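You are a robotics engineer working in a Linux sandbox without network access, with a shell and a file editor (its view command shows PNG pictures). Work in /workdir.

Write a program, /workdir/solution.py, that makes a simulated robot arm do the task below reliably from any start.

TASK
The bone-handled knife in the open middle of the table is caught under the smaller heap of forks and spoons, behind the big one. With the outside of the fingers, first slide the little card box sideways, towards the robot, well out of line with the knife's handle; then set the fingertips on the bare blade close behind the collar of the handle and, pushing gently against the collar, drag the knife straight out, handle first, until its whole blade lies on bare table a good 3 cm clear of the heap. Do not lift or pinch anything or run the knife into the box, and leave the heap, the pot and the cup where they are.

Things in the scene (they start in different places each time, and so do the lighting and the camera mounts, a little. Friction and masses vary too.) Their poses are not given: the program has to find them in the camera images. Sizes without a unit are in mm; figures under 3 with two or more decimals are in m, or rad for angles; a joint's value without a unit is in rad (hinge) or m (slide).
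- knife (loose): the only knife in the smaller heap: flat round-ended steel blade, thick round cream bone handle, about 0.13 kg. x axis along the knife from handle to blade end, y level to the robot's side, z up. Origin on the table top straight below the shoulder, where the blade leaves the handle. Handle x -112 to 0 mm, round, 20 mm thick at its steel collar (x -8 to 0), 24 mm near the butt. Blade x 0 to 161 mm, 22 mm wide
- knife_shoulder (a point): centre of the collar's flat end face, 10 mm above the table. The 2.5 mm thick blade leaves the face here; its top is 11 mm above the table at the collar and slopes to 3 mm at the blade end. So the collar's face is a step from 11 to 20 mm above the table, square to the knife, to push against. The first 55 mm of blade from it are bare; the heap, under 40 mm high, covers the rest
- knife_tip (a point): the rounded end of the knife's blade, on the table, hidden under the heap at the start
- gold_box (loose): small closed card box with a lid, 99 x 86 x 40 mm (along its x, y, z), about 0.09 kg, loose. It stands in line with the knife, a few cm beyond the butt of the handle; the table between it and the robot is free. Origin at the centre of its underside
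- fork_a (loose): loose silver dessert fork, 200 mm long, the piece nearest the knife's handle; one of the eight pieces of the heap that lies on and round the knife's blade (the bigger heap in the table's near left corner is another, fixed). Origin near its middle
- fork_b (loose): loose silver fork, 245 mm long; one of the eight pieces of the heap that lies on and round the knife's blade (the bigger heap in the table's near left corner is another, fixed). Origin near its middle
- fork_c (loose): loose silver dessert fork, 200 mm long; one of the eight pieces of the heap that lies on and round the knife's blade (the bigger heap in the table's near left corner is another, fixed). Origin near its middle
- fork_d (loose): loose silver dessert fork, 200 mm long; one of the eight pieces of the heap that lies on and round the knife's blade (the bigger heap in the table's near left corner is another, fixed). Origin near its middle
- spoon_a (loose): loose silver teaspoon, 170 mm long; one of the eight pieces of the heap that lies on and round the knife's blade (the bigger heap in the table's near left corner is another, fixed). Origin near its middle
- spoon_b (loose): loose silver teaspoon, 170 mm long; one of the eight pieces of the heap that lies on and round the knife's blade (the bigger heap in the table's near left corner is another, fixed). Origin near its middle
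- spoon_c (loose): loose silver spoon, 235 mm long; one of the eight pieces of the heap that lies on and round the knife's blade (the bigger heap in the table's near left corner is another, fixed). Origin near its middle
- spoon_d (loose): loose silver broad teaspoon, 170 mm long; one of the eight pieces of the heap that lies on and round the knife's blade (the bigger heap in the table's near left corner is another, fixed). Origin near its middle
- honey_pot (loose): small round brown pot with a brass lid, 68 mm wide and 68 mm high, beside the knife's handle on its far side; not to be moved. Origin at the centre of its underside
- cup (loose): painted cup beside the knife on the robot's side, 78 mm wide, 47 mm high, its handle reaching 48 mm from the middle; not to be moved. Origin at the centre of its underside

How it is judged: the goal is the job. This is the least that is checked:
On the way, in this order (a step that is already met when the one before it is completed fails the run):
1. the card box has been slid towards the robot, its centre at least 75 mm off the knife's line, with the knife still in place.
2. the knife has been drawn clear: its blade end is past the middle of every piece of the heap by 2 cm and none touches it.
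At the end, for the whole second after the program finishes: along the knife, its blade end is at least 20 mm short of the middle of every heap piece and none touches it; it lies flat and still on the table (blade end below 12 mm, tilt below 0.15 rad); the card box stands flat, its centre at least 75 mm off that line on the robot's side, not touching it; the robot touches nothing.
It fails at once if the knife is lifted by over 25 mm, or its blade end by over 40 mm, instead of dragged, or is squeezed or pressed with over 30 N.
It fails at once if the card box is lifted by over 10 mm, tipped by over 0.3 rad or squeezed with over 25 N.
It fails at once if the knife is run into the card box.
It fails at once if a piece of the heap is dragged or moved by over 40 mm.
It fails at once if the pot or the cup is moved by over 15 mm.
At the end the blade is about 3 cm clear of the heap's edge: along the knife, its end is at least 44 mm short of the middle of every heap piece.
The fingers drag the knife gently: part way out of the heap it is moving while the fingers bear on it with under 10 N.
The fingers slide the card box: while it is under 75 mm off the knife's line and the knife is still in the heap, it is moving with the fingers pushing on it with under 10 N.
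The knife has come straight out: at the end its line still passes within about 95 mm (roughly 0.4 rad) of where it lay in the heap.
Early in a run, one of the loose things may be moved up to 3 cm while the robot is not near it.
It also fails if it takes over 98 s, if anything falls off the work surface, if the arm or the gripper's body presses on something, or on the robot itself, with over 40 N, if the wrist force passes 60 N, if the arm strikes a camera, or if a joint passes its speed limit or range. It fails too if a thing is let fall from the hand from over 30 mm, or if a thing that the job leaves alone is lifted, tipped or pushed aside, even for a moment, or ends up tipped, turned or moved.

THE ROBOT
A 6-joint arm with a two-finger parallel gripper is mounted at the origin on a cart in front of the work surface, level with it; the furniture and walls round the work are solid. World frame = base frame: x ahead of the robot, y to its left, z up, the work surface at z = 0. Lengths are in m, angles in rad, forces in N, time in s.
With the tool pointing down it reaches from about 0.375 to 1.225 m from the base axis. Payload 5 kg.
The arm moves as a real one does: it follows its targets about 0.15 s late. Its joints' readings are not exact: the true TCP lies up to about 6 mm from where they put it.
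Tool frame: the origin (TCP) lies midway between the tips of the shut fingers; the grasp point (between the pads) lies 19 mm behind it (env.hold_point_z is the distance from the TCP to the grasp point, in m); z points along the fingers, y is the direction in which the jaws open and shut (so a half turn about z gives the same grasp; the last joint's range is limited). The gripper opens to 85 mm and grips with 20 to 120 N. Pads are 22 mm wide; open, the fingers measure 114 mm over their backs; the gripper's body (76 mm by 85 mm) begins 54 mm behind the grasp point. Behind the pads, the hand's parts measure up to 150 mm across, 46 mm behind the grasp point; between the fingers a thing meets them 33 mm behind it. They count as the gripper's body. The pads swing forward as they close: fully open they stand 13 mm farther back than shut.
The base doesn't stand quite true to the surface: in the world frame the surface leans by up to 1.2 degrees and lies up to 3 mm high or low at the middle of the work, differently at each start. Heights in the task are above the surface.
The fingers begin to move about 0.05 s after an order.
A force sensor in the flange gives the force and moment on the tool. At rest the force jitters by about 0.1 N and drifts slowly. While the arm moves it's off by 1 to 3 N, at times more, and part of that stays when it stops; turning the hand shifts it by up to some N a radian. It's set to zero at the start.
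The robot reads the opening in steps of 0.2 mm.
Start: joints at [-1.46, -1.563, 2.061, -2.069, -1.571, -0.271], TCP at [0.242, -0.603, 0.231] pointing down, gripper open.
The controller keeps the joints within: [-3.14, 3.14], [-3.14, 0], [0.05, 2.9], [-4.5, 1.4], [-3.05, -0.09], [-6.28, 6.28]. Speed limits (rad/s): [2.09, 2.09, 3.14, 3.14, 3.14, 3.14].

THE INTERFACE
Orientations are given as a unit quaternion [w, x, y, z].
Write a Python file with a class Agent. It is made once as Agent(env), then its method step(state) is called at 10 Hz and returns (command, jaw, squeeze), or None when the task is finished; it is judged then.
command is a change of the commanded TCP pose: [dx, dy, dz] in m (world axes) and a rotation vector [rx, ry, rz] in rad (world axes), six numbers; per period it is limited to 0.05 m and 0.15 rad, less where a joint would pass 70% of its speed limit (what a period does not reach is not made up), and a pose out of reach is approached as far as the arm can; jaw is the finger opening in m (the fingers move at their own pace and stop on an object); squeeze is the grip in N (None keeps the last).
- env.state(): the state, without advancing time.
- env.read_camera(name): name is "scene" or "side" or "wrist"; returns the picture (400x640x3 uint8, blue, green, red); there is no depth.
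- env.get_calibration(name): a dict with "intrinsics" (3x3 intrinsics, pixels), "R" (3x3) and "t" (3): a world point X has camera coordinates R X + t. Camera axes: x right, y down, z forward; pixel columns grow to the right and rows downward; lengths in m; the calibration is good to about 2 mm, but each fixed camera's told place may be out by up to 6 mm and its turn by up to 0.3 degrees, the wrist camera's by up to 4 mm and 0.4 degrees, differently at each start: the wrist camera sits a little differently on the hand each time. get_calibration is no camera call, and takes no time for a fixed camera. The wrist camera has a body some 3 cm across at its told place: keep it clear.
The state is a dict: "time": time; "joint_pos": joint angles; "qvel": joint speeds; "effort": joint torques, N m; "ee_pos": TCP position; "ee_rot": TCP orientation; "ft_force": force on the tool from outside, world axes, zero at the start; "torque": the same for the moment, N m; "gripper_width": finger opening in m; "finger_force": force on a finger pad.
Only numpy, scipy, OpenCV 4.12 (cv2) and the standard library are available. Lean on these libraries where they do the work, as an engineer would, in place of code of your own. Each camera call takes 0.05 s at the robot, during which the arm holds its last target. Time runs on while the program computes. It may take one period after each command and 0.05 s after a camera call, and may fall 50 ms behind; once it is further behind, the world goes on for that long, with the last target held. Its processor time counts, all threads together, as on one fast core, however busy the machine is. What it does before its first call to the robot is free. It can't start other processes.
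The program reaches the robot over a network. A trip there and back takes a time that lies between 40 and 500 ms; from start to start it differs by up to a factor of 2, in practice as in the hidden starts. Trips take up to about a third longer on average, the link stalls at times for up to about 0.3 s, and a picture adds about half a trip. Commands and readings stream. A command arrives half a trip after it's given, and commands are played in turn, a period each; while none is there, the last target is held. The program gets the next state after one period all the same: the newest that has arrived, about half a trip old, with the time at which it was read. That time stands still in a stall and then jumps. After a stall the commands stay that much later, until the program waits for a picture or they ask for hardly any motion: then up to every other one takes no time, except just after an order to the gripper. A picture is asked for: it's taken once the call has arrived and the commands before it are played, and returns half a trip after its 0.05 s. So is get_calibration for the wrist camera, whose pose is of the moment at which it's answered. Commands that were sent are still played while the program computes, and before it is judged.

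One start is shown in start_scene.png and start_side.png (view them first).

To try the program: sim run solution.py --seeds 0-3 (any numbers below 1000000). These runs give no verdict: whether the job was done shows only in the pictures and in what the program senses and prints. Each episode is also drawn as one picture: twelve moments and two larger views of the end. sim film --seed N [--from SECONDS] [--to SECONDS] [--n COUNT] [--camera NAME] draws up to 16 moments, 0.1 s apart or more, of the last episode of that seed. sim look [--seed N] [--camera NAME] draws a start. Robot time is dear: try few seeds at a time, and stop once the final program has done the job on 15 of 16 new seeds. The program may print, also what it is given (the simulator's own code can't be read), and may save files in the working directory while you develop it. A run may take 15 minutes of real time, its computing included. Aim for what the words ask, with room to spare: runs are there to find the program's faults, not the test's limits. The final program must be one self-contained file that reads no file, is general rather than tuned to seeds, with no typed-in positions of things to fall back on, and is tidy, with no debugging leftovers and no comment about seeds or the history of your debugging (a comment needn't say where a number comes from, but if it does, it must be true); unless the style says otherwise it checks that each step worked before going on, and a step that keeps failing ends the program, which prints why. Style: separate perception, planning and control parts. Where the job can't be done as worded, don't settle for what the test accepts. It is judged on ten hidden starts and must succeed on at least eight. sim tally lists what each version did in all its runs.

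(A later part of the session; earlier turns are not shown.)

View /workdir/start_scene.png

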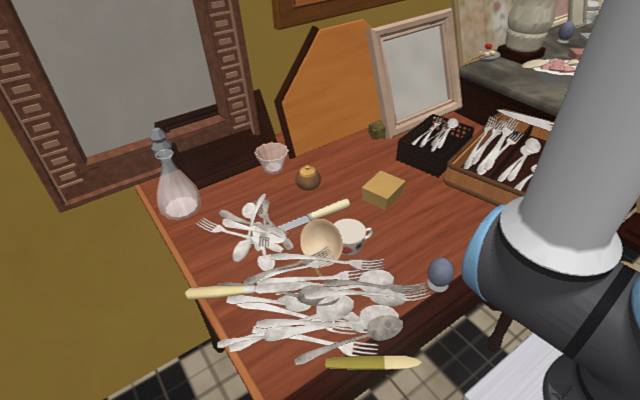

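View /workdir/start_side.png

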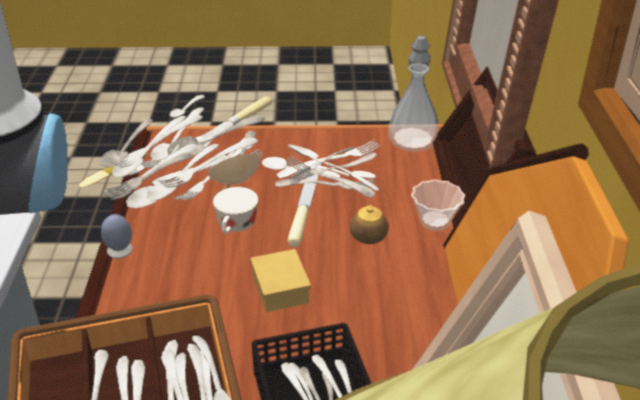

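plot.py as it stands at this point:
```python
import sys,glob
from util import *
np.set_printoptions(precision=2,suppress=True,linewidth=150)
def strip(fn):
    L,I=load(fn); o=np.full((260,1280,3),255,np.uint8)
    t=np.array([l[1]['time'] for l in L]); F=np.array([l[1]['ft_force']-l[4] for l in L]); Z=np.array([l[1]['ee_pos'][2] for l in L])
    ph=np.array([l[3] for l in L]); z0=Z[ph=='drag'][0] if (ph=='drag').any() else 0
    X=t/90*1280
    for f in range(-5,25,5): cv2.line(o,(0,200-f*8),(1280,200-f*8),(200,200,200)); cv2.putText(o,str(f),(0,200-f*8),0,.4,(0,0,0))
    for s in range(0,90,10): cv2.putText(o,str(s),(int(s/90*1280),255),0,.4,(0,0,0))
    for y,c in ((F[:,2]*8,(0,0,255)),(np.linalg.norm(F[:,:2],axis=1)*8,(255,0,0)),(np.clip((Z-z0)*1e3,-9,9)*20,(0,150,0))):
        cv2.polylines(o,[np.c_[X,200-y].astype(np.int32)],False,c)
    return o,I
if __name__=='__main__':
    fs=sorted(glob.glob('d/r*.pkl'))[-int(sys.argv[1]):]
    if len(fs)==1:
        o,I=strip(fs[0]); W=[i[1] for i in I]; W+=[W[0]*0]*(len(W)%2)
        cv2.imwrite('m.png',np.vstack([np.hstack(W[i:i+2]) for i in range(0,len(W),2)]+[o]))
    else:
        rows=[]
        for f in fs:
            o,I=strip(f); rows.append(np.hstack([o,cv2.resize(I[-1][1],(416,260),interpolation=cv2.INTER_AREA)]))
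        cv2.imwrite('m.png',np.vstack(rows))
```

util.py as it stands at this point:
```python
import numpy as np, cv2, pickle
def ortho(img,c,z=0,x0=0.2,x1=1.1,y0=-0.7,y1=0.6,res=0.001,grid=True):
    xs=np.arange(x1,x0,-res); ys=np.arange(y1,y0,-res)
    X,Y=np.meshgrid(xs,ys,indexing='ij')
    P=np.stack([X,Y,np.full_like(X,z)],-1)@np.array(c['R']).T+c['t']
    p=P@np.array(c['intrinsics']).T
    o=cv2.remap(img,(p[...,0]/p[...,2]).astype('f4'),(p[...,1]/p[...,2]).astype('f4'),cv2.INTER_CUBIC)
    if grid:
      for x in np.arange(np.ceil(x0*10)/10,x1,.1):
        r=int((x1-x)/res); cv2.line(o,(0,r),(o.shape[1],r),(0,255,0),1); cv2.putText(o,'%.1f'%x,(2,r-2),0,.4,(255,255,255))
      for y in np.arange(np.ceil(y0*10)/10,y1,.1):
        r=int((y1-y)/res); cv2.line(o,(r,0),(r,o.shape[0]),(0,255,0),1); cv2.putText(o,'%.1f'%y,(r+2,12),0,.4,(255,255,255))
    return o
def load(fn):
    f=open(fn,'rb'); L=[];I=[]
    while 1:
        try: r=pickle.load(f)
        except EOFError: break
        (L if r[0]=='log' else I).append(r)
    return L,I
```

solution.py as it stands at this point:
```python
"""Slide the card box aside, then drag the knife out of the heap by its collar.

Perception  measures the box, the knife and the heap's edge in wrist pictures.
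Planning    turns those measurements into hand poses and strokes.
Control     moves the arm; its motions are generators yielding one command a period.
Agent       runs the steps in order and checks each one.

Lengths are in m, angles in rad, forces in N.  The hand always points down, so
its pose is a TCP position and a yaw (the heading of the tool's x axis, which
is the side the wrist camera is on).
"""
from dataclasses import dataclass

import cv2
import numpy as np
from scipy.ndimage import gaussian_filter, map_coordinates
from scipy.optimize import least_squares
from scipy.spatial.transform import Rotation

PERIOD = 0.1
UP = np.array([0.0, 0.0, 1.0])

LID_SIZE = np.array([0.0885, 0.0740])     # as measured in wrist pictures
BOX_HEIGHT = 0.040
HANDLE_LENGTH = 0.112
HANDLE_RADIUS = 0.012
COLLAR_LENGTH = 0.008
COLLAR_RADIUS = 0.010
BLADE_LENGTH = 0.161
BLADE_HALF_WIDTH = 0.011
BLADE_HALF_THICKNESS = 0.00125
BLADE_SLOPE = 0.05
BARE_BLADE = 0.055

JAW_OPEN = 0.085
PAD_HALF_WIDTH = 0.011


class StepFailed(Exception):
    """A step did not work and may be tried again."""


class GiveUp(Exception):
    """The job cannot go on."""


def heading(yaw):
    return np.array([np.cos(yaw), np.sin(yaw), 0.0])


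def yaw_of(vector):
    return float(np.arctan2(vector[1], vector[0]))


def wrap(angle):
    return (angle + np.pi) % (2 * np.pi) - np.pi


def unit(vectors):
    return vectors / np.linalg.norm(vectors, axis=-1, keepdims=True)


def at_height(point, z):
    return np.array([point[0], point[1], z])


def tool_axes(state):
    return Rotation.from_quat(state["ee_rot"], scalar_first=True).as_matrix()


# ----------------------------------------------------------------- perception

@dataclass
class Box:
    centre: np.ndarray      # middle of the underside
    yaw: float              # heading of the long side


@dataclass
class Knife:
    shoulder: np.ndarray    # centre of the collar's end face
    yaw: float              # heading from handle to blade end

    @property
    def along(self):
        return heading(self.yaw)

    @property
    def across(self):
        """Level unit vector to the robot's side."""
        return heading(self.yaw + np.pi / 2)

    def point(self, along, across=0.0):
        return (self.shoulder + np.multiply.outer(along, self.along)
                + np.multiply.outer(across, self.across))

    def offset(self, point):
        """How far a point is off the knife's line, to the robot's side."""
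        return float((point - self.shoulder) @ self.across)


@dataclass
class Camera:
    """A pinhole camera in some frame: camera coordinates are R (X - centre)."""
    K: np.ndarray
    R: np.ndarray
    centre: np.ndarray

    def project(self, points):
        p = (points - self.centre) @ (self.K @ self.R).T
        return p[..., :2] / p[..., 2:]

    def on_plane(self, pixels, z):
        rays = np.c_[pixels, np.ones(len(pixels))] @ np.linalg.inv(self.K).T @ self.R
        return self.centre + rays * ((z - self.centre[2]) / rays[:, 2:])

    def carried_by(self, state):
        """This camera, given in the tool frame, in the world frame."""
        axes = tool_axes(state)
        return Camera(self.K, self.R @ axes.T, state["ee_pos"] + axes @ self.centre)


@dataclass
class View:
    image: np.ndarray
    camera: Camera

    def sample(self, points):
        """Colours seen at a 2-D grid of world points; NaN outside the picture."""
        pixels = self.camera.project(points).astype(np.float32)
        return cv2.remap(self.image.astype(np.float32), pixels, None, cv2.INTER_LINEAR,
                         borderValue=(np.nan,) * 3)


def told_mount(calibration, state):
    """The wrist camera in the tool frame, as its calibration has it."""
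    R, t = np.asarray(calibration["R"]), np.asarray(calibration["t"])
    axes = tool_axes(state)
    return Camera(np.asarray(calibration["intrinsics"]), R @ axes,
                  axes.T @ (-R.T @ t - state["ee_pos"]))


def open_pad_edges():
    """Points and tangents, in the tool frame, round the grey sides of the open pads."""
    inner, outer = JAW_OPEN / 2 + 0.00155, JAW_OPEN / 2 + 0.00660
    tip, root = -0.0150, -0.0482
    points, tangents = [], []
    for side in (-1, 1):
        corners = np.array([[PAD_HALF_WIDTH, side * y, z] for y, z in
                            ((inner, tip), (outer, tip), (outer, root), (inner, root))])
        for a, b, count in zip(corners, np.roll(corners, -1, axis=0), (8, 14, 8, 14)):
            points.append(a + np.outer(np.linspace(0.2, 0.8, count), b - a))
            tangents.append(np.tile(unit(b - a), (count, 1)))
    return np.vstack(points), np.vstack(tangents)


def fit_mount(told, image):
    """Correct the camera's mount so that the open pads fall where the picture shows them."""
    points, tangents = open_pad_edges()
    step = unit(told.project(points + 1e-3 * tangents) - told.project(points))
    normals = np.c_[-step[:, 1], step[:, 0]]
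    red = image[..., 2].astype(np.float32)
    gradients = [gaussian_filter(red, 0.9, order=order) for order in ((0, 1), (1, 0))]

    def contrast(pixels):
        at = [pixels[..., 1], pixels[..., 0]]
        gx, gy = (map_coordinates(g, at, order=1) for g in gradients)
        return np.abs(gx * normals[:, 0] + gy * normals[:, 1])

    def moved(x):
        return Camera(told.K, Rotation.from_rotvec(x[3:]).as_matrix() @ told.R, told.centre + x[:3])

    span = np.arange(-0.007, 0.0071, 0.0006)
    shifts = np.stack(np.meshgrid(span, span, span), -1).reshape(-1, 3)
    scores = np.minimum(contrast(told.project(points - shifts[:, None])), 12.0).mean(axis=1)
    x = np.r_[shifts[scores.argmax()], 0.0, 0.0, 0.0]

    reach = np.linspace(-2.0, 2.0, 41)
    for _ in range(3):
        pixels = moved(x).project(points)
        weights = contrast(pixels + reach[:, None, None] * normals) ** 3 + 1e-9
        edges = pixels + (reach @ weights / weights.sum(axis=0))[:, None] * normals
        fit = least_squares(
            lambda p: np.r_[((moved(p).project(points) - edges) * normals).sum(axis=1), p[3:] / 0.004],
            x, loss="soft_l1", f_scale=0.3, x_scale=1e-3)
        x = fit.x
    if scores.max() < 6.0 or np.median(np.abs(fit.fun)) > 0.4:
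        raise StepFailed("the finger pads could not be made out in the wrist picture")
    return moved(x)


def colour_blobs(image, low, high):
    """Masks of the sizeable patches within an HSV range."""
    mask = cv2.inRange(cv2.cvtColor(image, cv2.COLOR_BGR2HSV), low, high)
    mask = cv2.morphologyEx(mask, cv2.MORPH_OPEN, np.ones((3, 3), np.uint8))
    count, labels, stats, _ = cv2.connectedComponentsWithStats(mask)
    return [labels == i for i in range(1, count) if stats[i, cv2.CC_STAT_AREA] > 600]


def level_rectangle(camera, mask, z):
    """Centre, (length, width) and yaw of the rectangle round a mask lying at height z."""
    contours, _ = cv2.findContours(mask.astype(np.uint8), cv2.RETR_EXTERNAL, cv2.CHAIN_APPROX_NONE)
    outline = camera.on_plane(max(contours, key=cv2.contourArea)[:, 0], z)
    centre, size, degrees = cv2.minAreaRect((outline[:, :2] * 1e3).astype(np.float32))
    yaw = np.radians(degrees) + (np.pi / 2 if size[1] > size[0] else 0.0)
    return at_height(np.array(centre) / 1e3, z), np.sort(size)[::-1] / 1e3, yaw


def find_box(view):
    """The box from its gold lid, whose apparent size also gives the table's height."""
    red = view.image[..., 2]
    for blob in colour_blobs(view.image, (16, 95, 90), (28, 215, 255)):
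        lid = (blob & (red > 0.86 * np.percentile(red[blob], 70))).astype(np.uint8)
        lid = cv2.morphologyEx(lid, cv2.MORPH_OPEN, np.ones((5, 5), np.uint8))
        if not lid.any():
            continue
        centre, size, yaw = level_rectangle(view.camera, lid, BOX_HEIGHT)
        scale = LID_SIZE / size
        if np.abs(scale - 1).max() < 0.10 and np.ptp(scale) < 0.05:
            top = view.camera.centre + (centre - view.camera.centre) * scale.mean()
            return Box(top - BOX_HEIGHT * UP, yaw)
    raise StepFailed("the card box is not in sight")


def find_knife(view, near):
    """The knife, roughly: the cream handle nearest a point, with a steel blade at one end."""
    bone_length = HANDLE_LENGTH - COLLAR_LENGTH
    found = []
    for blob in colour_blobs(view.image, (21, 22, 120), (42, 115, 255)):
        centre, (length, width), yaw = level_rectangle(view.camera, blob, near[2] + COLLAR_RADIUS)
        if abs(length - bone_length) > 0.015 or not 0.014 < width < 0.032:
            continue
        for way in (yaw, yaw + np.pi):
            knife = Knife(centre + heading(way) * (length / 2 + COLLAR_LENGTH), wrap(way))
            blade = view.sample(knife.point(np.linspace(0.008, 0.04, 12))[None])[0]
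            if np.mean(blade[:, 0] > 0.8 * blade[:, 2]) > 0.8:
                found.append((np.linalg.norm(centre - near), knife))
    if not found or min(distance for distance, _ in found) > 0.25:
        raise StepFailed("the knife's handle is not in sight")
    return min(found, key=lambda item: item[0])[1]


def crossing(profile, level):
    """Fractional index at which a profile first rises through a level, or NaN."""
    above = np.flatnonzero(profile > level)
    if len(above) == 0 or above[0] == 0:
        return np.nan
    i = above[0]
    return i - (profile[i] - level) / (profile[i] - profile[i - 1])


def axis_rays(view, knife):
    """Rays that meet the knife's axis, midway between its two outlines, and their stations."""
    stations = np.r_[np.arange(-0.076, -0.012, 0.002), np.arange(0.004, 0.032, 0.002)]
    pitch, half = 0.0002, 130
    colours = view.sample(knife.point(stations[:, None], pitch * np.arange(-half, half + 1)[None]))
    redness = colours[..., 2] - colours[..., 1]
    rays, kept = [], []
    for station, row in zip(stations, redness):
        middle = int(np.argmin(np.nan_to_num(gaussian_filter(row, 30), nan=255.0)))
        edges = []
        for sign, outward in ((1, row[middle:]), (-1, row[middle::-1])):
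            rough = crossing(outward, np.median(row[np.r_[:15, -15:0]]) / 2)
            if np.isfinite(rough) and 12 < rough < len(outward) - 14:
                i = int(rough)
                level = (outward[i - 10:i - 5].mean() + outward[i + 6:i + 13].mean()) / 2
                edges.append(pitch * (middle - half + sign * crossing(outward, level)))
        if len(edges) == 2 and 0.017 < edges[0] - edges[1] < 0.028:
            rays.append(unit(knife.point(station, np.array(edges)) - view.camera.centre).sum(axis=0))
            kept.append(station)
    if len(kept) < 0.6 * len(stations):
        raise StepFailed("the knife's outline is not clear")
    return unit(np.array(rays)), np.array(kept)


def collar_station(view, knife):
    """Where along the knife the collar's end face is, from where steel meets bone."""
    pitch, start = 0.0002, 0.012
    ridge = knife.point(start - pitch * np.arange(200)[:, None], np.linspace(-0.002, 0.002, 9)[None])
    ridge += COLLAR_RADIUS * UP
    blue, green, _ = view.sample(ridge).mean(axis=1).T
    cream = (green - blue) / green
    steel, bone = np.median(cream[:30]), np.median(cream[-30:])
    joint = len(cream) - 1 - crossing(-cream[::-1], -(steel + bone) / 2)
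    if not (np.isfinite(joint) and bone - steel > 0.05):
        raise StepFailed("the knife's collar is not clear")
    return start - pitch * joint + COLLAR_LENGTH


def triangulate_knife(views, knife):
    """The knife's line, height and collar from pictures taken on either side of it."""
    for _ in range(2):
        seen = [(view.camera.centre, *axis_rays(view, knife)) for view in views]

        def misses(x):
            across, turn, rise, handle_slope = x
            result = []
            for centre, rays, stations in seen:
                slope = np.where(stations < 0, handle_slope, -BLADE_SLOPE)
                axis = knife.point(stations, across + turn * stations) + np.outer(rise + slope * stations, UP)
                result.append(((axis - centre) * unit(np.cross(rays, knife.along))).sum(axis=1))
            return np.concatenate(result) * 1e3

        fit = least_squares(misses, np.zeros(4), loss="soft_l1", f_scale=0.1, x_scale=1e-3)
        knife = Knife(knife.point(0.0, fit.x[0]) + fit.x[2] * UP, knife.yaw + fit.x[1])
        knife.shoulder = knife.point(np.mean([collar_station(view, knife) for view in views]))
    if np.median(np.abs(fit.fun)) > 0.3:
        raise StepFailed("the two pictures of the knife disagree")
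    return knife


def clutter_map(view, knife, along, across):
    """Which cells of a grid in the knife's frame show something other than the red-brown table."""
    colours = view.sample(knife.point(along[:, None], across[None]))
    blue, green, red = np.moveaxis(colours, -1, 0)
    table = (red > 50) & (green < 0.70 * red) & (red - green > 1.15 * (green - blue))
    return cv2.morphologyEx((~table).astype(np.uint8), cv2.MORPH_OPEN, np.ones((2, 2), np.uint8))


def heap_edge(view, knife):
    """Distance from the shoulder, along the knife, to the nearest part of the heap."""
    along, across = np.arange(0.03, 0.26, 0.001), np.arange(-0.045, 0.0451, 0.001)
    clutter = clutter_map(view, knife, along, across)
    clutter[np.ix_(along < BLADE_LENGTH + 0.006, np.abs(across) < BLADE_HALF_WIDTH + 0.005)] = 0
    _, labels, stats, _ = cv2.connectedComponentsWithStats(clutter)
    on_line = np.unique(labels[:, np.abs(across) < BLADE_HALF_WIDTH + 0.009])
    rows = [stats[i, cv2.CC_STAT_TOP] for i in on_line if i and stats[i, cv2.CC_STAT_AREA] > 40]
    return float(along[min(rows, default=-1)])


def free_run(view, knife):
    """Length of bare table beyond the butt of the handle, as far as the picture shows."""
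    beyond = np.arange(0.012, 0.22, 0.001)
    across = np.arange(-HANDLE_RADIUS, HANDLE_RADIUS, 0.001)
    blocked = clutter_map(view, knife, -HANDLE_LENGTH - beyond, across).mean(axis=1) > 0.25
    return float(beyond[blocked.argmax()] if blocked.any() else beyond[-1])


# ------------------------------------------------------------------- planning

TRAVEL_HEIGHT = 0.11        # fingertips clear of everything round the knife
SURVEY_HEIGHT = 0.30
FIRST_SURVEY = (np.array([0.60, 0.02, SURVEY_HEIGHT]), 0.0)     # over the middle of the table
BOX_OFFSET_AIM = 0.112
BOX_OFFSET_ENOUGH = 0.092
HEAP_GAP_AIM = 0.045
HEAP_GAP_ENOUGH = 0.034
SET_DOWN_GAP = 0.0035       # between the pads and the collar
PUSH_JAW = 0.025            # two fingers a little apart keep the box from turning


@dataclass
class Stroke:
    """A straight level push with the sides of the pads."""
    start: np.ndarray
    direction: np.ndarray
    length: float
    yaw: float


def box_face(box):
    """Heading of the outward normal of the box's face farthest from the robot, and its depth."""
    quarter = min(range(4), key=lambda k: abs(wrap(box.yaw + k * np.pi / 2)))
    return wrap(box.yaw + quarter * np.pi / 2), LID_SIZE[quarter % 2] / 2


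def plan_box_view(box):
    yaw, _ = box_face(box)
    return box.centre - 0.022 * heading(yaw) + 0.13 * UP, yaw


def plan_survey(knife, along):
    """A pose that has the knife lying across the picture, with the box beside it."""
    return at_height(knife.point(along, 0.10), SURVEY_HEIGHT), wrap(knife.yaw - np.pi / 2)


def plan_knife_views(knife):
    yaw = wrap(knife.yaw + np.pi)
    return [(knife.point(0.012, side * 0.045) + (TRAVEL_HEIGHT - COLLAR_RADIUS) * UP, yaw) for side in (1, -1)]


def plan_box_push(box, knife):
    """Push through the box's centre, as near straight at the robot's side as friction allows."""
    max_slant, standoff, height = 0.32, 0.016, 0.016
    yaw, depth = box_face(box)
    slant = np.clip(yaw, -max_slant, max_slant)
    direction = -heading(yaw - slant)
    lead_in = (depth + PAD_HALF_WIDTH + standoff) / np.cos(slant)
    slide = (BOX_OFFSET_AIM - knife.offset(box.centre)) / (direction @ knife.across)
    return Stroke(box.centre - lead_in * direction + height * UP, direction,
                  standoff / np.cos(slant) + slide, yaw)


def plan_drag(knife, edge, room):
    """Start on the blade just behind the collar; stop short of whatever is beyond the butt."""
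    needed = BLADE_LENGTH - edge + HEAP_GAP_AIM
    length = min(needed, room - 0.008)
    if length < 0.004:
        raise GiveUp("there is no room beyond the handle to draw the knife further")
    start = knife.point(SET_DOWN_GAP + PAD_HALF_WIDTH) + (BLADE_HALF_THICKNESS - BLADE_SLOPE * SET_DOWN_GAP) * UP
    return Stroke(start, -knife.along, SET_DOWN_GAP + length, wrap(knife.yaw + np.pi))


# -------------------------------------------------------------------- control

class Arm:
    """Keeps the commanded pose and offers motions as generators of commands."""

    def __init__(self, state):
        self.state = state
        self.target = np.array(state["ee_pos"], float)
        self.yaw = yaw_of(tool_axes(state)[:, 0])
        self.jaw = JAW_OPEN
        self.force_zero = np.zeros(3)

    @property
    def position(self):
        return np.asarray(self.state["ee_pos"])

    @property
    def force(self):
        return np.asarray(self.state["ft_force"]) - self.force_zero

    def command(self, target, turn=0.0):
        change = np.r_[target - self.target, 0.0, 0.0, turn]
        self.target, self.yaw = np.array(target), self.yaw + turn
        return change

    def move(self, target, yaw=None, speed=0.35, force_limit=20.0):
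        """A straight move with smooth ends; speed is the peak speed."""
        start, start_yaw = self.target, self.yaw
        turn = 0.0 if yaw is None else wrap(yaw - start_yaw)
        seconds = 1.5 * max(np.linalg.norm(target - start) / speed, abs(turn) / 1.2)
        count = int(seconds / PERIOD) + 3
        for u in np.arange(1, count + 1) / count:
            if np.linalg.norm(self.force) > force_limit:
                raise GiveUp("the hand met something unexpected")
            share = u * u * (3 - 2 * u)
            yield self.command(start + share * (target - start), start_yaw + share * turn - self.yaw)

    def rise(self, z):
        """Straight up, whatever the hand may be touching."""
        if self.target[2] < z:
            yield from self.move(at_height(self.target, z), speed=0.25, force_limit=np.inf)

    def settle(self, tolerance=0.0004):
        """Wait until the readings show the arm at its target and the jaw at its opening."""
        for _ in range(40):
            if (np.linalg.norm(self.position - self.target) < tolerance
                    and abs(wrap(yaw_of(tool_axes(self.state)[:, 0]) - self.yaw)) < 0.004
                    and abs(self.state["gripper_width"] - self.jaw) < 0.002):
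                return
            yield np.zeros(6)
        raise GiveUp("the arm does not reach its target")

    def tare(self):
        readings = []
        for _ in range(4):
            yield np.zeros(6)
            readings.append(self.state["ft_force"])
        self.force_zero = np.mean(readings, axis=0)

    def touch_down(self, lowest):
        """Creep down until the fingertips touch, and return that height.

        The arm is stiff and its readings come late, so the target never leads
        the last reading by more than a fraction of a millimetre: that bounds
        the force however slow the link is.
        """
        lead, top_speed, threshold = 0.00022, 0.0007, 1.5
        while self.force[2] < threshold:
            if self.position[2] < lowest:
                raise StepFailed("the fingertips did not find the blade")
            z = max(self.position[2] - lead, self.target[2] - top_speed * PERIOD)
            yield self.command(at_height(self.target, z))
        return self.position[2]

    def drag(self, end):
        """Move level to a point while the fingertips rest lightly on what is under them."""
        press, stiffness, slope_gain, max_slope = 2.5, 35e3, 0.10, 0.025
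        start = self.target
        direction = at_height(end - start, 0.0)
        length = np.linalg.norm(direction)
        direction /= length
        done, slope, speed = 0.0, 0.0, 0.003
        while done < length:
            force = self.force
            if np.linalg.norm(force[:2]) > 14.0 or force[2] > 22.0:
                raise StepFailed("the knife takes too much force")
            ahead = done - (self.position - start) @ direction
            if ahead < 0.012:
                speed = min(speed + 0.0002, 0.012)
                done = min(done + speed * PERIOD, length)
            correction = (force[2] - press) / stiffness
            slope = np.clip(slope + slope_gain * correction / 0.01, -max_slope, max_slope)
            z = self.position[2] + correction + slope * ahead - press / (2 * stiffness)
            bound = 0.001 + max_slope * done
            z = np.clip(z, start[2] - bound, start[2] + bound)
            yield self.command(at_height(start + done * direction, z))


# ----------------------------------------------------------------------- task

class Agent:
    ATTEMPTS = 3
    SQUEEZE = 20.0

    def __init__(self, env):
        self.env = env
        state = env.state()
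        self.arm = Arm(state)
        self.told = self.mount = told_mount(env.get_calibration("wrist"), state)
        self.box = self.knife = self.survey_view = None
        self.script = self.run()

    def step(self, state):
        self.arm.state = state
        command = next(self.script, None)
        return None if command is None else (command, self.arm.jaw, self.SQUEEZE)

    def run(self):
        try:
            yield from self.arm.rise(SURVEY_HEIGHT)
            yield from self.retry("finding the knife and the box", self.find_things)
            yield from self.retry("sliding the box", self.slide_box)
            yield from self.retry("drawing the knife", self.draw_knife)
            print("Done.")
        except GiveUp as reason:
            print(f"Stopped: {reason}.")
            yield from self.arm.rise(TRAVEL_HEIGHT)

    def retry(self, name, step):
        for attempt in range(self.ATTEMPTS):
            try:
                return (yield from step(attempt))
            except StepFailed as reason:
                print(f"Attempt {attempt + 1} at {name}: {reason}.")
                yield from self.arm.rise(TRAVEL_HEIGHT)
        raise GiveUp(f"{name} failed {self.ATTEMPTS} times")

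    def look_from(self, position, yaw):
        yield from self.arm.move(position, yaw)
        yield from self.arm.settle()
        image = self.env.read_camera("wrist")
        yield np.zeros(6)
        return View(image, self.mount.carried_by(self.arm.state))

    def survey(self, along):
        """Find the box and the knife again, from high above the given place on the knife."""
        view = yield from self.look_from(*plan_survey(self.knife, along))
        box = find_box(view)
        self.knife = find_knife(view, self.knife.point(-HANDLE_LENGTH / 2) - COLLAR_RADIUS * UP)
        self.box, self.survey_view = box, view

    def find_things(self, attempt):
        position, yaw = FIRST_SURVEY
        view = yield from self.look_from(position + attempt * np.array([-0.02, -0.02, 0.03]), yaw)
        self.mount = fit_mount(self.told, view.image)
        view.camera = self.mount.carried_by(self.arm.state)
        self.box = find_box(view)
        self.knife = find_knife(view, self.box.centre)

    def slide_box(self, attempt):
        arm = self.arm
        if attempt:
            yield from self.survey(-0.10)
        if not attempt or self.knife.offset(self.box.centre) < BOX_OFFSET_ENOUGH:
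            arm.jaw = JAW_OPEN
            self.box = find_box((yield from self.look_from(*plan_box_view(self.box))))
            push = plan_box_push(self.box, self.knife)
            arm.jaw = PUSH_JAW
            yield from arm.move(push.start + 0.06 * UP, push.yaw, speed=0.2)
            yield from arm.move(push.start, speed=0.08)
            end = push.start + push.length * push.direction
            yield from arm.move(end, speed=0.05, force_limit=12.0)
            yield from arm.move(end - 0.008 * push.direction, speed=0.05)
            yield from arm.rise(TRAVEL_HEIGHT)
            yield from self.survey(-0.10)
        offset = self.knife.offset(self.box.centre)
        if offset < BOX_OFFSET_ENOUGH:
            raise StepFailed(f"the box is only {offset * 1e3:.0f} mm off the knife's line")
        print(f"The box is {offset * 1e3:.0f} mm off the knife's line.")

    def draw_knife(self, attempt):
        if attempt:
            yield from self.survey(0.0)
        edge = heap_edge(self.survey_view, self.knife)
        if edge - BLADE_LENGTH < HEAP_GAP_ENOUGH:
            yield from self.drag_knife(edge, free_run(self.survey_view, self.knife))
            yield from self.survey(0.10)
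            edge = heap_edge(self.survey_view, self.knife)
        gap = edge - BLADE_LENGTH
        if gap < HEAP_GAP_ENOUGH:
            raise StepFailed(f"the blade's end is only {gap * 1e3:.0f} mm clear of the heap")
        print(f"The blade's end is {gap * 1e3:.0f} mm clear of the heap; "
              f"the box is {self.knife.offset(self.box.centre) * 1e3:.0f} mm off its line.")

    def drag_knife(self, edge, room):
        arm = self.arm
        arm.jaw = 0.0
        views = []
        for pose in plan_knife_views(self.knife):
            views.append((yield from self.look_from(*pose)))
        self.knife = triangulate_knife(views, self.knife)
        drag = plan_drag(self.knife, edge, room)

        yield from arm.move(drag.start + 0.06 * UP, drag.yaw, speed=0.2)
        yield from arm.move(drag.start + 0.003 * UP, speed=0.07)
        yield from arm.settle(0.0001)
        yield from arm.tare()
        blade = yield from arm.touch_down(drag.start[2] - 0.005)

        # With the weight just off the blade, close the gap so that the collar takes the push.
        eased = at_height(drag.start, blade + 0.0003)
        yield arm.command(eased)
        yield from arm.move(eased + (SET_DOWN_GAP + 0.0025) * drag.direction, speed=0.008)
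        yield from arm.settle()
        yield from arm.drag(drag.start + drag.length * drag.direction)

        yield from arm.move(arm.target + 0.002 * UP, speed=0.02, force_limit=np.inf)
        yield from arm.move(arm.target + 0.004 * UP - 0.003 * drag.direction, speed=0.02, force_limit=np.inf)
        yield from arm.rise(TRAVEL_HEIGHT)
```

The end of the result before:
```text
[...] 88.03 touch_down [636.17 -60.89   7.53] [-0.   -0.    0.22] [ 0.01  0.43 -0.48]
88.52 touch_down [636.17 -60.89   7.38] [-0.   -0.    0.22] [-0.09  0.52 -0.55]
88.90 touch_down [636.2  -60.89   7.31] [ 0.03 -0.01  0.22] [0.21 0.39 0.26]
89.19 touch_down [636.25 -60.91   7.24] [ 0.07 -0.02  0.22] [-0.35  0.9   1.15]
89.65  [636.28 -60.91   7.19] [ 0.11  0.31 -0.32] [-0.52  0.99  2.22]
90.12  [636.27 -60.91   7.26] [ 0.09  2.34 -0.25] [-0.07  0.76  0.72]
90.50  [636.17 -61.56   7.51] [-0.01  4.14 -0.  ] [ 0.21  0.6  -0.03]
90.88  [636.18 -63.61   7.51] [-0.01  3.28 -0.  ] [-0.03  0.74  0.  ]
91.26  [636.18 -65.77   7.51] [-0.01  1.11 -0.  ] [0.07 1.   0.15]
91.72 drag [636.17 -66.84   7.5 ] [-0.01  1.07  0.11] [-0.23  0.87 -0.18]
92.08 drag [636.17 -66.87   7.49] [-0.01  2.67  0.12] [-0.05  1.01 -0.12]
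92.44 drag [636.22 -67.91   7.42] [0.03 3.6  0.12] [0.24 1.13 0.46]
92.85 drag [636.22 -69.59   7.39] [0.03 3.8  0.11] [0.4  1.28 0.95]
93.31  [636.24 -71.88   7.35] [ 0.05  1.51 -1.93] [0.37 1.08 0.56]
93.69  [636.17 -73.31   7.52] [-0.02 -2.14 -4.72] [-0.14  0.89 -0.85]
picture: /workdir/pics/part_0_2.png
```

```bash
cd /workdir; python3 - <<'E'
s=open('solution.py').read()
def rep(a,b):
    global s
    assert s.count(a)==1,a
    s=s.replace(a,b)
rep("tip, root = -0.0150, -0.0482","tip, root = -0.0167, -0.0499")
rep('''def clutter_map(view, knife, along, across):
    """Which cells of a grid in the knife's frame show something other than the red-brown table."""
    colours = view.sample(knife.point(along[:, None], across[None]))''','''def clutter_map(view, knife, along, across, rise=0.0):
    """Which cells of a grid in the knife's frame show something other than the red-brown table."""
    colours = view.sample(knife.point(along[:, None], across[None]) + rise * UP)''')
rep("clutter = clutter_map(view, knife, along, across)","clutter = clutter_map(view, knife, along, across, rise=0.008)")
rep('''SURVEY_HEIGHT = 0.30
FIRST_SURVEY = (np.array([0.60, 0.02, SURVEY_HEIGHT]), 0.0)     # over the middle of the table''','''SURVEY_HEIGHT = 0.33
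FIRST_LOOK = (np.array([0.61, 0.02, SURVEY_HEIGHT]), 0.0)       # over the middle of the table''')
rep('''def plan_survey(knife, along):
    """A pose that has the knife lying across the picture, with the box beside it."""
    return at_height(knife.point(along, 0.10), SURVEY_HEIGHT), wrap(knife.yaw - np.pi / 2)''','''def plan_survey(knife):
    """A pose that shows the heap's edge, the knife's whole way out and the box beside it."""
    return at_height(knife.point(-0.085, 0.068), SURVEY_HEIGHT), wrap(knife.yaw - np.pi / 2)''')
rep('''def plan_drag(knife, edge, room):
    """Start on the blade just behind the collar; stop short of whatever is beyond the butt."""
    needed = BLADE_LENGTH - edge + HEAP_GAP_AIM
    length = min(needed, room - 0.008)
    if length < 0.004:
        raise GiveUp("there is no room beyond the handle to draw the knife further")
''','''def plan_drag_length(gap, room):
    """Far enough to clear the heap, but short of whatever stands beyond the butt."""
    length = min(HEAP_GAP_AIM - gap, room - 0.007)
    if length < 0.004:
        raise GiveUp("there is no room beyond the handle to draw the knife further")
    return length


def plan_drag(knife, length):
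    """Start on the blade just behind the collar and follow the knife's line."""
''')
rep("lead, top_speed, threshold = 0.00022, 0.0007, 1.5","lead, top_speed, threshold = 0.00035, 0.0009, 1.8")
rep("press, stiffness, slope_gain, max_slope = 2.5, 35e3, 0.10, 0.025","""press = 2.5
        height_gain, slope_gain = 3e-5, 2e-4    # per N of error
        arm_yield = 4e-5                        # m per N
        max_slope = 0.027""")
rep('''            correction = (force[2] - press) / stiffness
            slope = np.clip(slope + slope_gain * correction / 0.01, -max_slope, max_slope)
            z = self.position[2] + correction + slope * ahead - press / (2 * stiffness)
''','''            error = force[2] - press
            slope = np.clip(slope + slope_gain * error, -max_slope, max_slope)
            z = self.position[2] + height_gain * error + slope * ahead - arm_yield * press
''')
s=s[:s.index('class Agent:')]+'''class Agent:
    ATTEMPTS = 3
    SQUEEZE = 20.0
    TIME_LIMIT = 98.0

    def __init__(self, env):
        self.env = env
        state = env.state()
        self.arm = Arm(state)
        self.told = self.mount = told_mount(env.get_calibration("wrist"), state)
        self.box = self.knife = None
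        self.knife_at_start = None
        self.survey_view = None     # None once anything may have moved since it was taken
        self.script = self.run()

    def step(self, state):
        self.arm.state = state
        command = next(self.script, None)
        return None if command is None else (command, self.arm.jaw, self.SQUEEZE)

    def run(self):
        try:
            yield from self.arm.rise(SURVEY_HEIGHT)
            yield from self.retry("finding the knife and the box", self.find_things)
            yield from self.retry("sliding the box", self.slide_box)
            self.knife_at_start = self.knife
            yield from self.retry("drawing the knife", self.draw_knife)
            print("Done.")
        except GiveUp as reason:
            print(f"Stopped: {reason}.")
            yield from self.arm.rise(TRAVEL_HEIGHT)

    def retry(self, name, step):
        for attempt in range(self.ATTEMPTS):
            try:
                return (yield from step(attempt))
            except StepFailed as reason:
                print(f"Attempt {attempt + 1} at {name}: {reason}.")
                yield from self.arm.rise(TRAVEL_HEIGHT)
        raise GiveUp(f"{name} failed {self.ATTEMPTS} times")

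    def need_time(self, seconds, purpose):
        if self.arm.state["time"] + seconds > self.TIME_LIMIT:
            raise GiveUp(f"there is no time left for {purpose}")

    def look_from(self, position, yaw):
        yield from self.arm.move(position, yaw)
        yield from self.arm.settle()
        image = self.env.read_camera("wrist")
        yield np.zeros(6)
        return View(image, self.mount.carried_by(self.arm.state))

    def survey(self, attempt):
        """Find the box and the knife again from above, unless they are known already."""
        if self.survey_view is not None:
            return
        self.need_time(8.0, "another look")
        self.arm.jaw = JAW_OPEN
        position, yaw = plan_survey(self.knife_at_start or self.knife)
        view = yield from self.look_from(position + attempt * 0.02 * UP, yaw)
        self.box = find_box(view)
        self.knife = find_knife(view, self.box.centre)
        self.survey_view = view

    def find_things(self, attempt):
        position, yaw = FIRST_LOOK
        view = yield from self.look_from(position + attempt * np.array([-0.02, -0.02, 0.03]), yaw)
        self.mount = fit_mount(self.told, view.image)
        view.camera = self.mount.carried_by(self.arm.state)
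        self.box = find_box(view)
        self.knife = find_knife(view, self.box.centre)
        self.survey_view = view

    def box_offset(self):
        return self.knife.offset(self.box.centre)

    def heap_gap(self):
        """From the blade's end to the heap: its seen edge, or where it may begin if that is nearer."""
        earliest = (self.knife_at_start.point(BARE_BLADE) - self.knife.shoulder) @ self.knife.along
        return min(heap_edge(self.survey_view, self.knife), earliest) - BLADE_LENGTH

    def slide_box(self, attempt):
        yield from self.survey(attempt)
        if self.box_offset() < BOX_OFFSET_ENOUGH:
            yield from self.push_box()
            yield from self.survey(attempt)
        report = f"the box is {self.box_offset() * 1e3:.0f} mm off the knife's line"
        if self.box_offset() < BOX_OFFSET_ENOUGH:
            raise StepFailed(report)
        print(f"Slid: {report}.")

    def draw_knife(self, attempt):
        yield from self.survey(attempt)
        if self.heap_gap() < HEAP_GAP_ENOUGH:
            yield from self.drag_knife(plan_drag_length(self.heap_gap(), free_run(self.survey_view, self.knife)))
            yield from self.survey(attempt)
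        report = f"the blade's end is {self.heap_gap() * 1e3:.0f} mm from the heap"
        if self.heap_gap() < HEAP_GAP_ENOUGH:
            raise StepFailed(report)
        print(f"Drawn: {report} and the box is {self.box_offset() * 1e3:.0f} mm off its line.")

    def push_box(self):
        arm = self.arm
        self.survey_view = None
        self.box = find_box((yield from self.look_from(*plan_box_view(self.box))))
        push = plan_box_push(self.box, self.knife)
        end = push.start + push.length * push.direction
        arm.jaw = PUSH_JAW
        yield from arm.move(push.start + 0.06 * UP, push.yaw, speed=0.2)
        yield from arm.move(push.start, speed=0.08)
        yield from arm.move(end, speed=0.05, force_limit=12.0)
        yield from arm.move(end - 0.008 * push.direction, speed=0.05)
        yield from arm.rise(TRAVEL_HEIGHT)

    def drag_knife(self, length):
        arm = self.arm
        self.need_time(22.0 + length / DRAG_SPEED, "dragging the knife")
        self.survey_view = None
        arm.jaw = 0.0
        views = []
        for pose in plan_knife_views(self.knife):
            views.append((yield from self.look_from(*pose)))
        self.knife = triangulate_knife(views, self.knife)
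        drag = plan_drag(self.knife, length)

        yield from arm.move(drag.start + 0.06 * UP, drag.yaw, speed=0.2)
        yield from arm.move(drag.start + 0.0025 * UP, speed=0.07)
        yield from arm.settle(0.0001)
        yield from arm.tare()
        blade = yield from arm.touch_down(drag.start[2] - 0.005)

        # With the weight just off the blade, close the gap so that the collar takes the push.
        eased = at_height(drag.start, blade + 0.0003)
        yield arm.command(eased)
        yield from arm.move(eased + (SET_DOWN_GAP + 0.0025) * drag.direction, speed=0.008)
        yield from arm.settle()
        yield from arm.drag(drag.start + drag.length * drag.direction)

        yield from arm.move(arm.target + 0.002 * UP, speed=0.02, force_limit=np.inf)
        yield from arm.move(arm.target + 0.004 * UP - 0.003 * drag.direction, speed=0.02, force_limit=np.inf)
        yield from arm.rise(TRAVEL_HEIGHT)
'''
rep("speed = min(speed + 0.0002, 0.012)","speed = min(speed + 0.0002, DRAG_SPEED)")
rep("SET_DOWN_GAP = 0.0035","DRAG_SPEED = 0.012\nSET_DOWN_GAP = 0.0035")
open('solution.py','w').write(s)
m=open('mkdev.sh').read()
m=m.replace("        k=s.knife\n","        k=s.knife\n        if s.survey_view is not None: return\n")
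open('mkdev.sh','w').write(m)
E
sh mkdev.sh; sim run dev.py --seeds 0; sim run dev.py --seeds 11;  python3 plot.py 2
```

View /workdir/m.png

```text
seed 0: ran (56.27 s, 0.12 s of it while the program computed)
  peaks (forces smoothed over 0.04 s; joint_speed as a share of its limit): {'wrist_N': 3.43, 'joint_speed': 0.37}
  printed:
    d/r1799224158774412085.pkl
    mount [ 1.73 -1.02  2.41] [ 1.9 -0.9 -5.3] box [537.6 -89.8   2.1] -0.34
    t 19.5 box [ 4.272e+02 -8.650e+01  1.000e-01] -0.34 knife [637.7  99.2  10.1] 1.144 was [636.1  99.6  12.1] 1.149 edge 0.061 room 0.219
    Slid: the box is 115 mm off the knife's line.
    touch_down t 28.4-33.2 touch-expected 0.26 mm
    drag t 35.1-49.2 
    t 54.6 box [427.8 -86.2   1.3] -0.34 knife [575.8 -40.3  11.3] 1.139 was [636.3  98.3  11.6] 1.164 edge 0.213 room 0.077
    Drawn: the blade's end is 47 mm from the heap and the box is 115 mm off its line.
    Done.
seed 0 drawn, picture: /workdir/pics/film_6_0.png
1 run
seed 11: ran (57.38 s, 0.11 s of it while the program computed)
  peaks (forces smoothed over 0.04 s; joint_speed as a share of its limit): {'wrist_N': 3.66, 'joint_speed': 0.37}
  printed:
    d/r1799224251610946707.pkl
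    mount [ 2.95 -0.67 -0.12] [2.9 1.8 2.2] box [ 646.1 -141.4    2.4] -0.04
    t 20.0 box [ 519.6 -141.     2.4] -0.04 knife [638.3  79.1  12.4] 1.546 was [637.5  79.   12.4] 1.544 edge 0.061 room 0.193
    Slid: the box is 113 mm off the knife's line.
    touch_down t 28.9-34.2 touch-expected -0.02 mm
    drag t 36.2-50.3 
    t 55.7 box [ 519.3 -141.3    1.7] -0.04 knife [630.7 -71.6  11.7] 1.547 was [637.8  81.7   6.5] 1.533 edge 0.212 room 0.043
    Drawn: the blade's end is 45 mm from the heap and the box is 110 mm off its line.
    Done.
seed 11 drawn, picture: /workdir/pics/film_7_11.png
1 run
```

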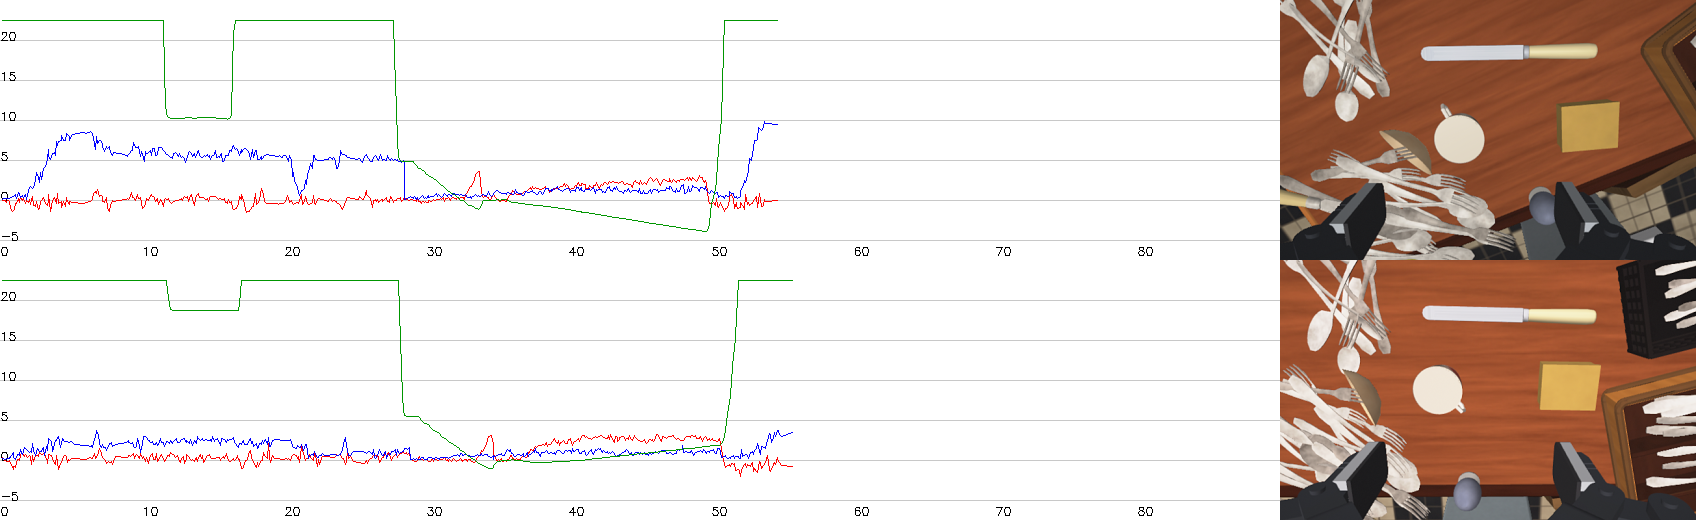

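```bash
cd /workdir; python3 - <<'E'
s=open('solution.py').read()
def rep(a,b):
    global s
    assert s.count(a)==1,a
    s=s.replace(a,b)
rep('''    blue, green, red = np.moveaxis(colours, -1, 0)
    table = (red > 50) & (green < 0.70 * red) & (red - green > 1.15 * (green - blue))
''','''    hue, saturation, value = cv2.split(cv2.cvtColor(np.nan_to_num(colours), cv2.COLOR_BGR2HSV))
    whole = cv2.cvtColor(view.image[::4, ::4].astype(np.float32), cv2.COLOR_BGR2HSV).reshape(-1, 3)
    wood = np.median(whole[(whole[:, 0] < 35) & (whole[:, 1] > 0.4)], axis=0)
    table = (np.abs(hue - wood[0]) < 5.0) & (saturation > 0.7 * wood[1]) & (value > 0.5 * wood[2])
''')
rep('''def free_run(view, knife):''','''def obstacles_round_box(view, knife, box):
    """Points the box has to stay clear of: the knife's handle and whatever else is on the table."""
    along, across = np.arange(-0.36, 0.04, 0.002), np.arange(-0.02, 0.20, 0.002)
    points = knife.point(along[:, None], across[None])[clutter_map(view, knife, along, across) > 0]
    not_box = np.linalg.norm((points - box.centre)[:, :2], axis=1) > np.linalg.norm(LID_SIZE) / 2 + 0.022
    handle = knife.point(np.linspace(-HANDLE_LENGTH, 0, 30)[:, None], np.linspace(-1, 1, 7)[None] * HANDLE_RADIUS)
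    return np.vstack([points[not_box], handle.reshape(-1, 3)])


def free_run(view, knife):''')
a=s.index('def plan_box_push'); b=s.index('def plan_drag_length')
s=s[:a]+'''def box_clearance(box, shifts, obstacles):
    """Least distance between the obstacles and the box as it passes through the given shifts."""
    axes = np.array([heading(box.yaw), heading(box.yaw + np.pi / 2)])
    local = (obstacles - box.centre) @ axes.T - (shifts @ axes.T)[:, None]
    outside = np.abs(local) - LID_SIZE / 2
    return (np.linalg.norm(np.maximum(outside, 0), axis=-1) + np.minimum(outside.max(axis=-1), 0)).min()


def plan_box_push(box, knife, obstacles):
    """Push through the box's centre, slanting from square to its face only to gain clearance."""
    max_slant, ample, standoff, height = 0.36, 0.030, 0.016, 0.016
    yaw, depth = box_face(box)
    options = []
    for slant in np.linspace(-max_slant, max_slant, 13):
        direction = -heading(yaw - slant)
        sideways = direction @ knife.across
        if sideways > 0.7:
            slide = (BOX_OFFSET_AIM - knife.offset(box.centre)) / sideways
            clearance = box_clearance(box, np.outer(np.linspace(0.2, 1, 9), slide * direction), obstacles)
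            start = box.centre - direction * (depth + PAD_HALF_WIDTH + standoff) / np.cos(slant) + height * UP
            merit = min(clearance, ample) - 0.02 * abs(slant) + 0.02 * sideways
            options.append((merit, clearance, Stroke(start, direction, standoff / np.cos(slant) + slide, yaw)))
    _, clearance, stroke = max(options, key=lambda option: option[0])
    if clearance < 0:
        raise StepFailed("no free way to slide the box was found")
    return stroke


'''+s[b:]
rep('''        self.survey_view = None
        self.box = find_box((yield''','''        obstacles = obstacles_round_box(self.survey_view, self.knife, self.box)
        self.survey_view = None
        self.box = find_box((yield''')
rep("plan_box_push(self.box, self.knife)","plan_box_push(self.box, self.knife, obstacles)")
rep('''        self.knife = find_knife(view, self.box.centre)
        self.survey_view = view

    def box_offset''','''        self.knife = find_knife(view, self.box.centre)

    def box_offset''')
rep('''force_limit=20.0):
        """A straight move with smooth ends; speed is the peak speed."""
        start, start_yaw = self.target, self.yaw
''','''force_limit=25.0):
        """A straight move with smooth ends, at a peak speed, stopped by a change of force."""
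        start, start_yaw, start_force = self.target, self.yaw, self.force
''')
rep("np.linalg.norm(self.force) > force_limit","np.linalg.norm(self.force - start_force) > force_limit")
rep("force_limit=12.0","force_limit=10.0")
open('solution.py','w').write(s)
m=open('mkdev.sh').read()
m=m.replace("_A=Agent","""_P=plan_box_push
def plan_box_push(b,k,o):
    p=_P(b,k,o); print('push from',(p.start*1e3).round(),'dir %.2f face %.2f len %.3f clear %.3f'%(yaw_of(-p.direction),p.yaw,p.length,box_clearance(b,np.outer(np.linspace(.2,1,9),(p.length-.016)*p.direction),o))); return p
np.set_printoptions(suppress=True)
_A=Agent""")
open('mkdev.sh','w').write(m)
E
cat > t3.py <<'E'
from util import *
from solution import *
import glob,sys
rows=[]
for f in sorted(glob.glob('d/r*'))[-int(sys.argv[1]):]:
    L,I=load(f); n,im,c,st,_=I[int(sys.argv[2])]
    v=View(im,Camera(c['intrinsics'],c['R'],-c['R'].T@c['t'])); b=find_box(v); k=find_knife(v,b.centre)
    o=obstacles_round_box(v,k,b); im=im.copy()
    for u in v.camera.project(o): cv2.circle(im,tuple(u.round().astype(int)),0,(0,255,0),-1)
    print(heap_edge(v,k),free_run(v,k))
    try:
      p=plan_box_push(b,k,o); e=b.centre+(p.length-.016)*p.direction
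      cv2.polylines(im,[v.camera.project(np.array([e+i*heading(b.yaw)*.044+j*heading(b.yaw+np.pi/2)*.037 for i,j in((1,1),(1,-1),(-1,-1),(-1,1))])).astype(np.int32)],True,(255,0,0))
    except Exception as x: print(x)
    rows.append(im)
rows+=[rows[0]*0]*(len(rows)%2)
cv2.imwrite('m.png',np.vstack([np.hstack(rows[i:i+2]) for i in range(0,len(rows),2)]))
E
python3 t3.py 2 0; cp m.png m2.png; python3 t3.py 2 2; python3 -c "
import cv2,numpy as np;cv2.imwrite('m.png',np.vstack([cv2.imread('m2.png'),cv2.imread('m.png')]))"
```

View /workdir/m.png

```text
0.060000000000000026 0.056000000000000036
0.061000000000000026 0.06400000000000004
0.060000000000000026 0.2190000000000002
0.060000000000000026 0.19300000000000017
```

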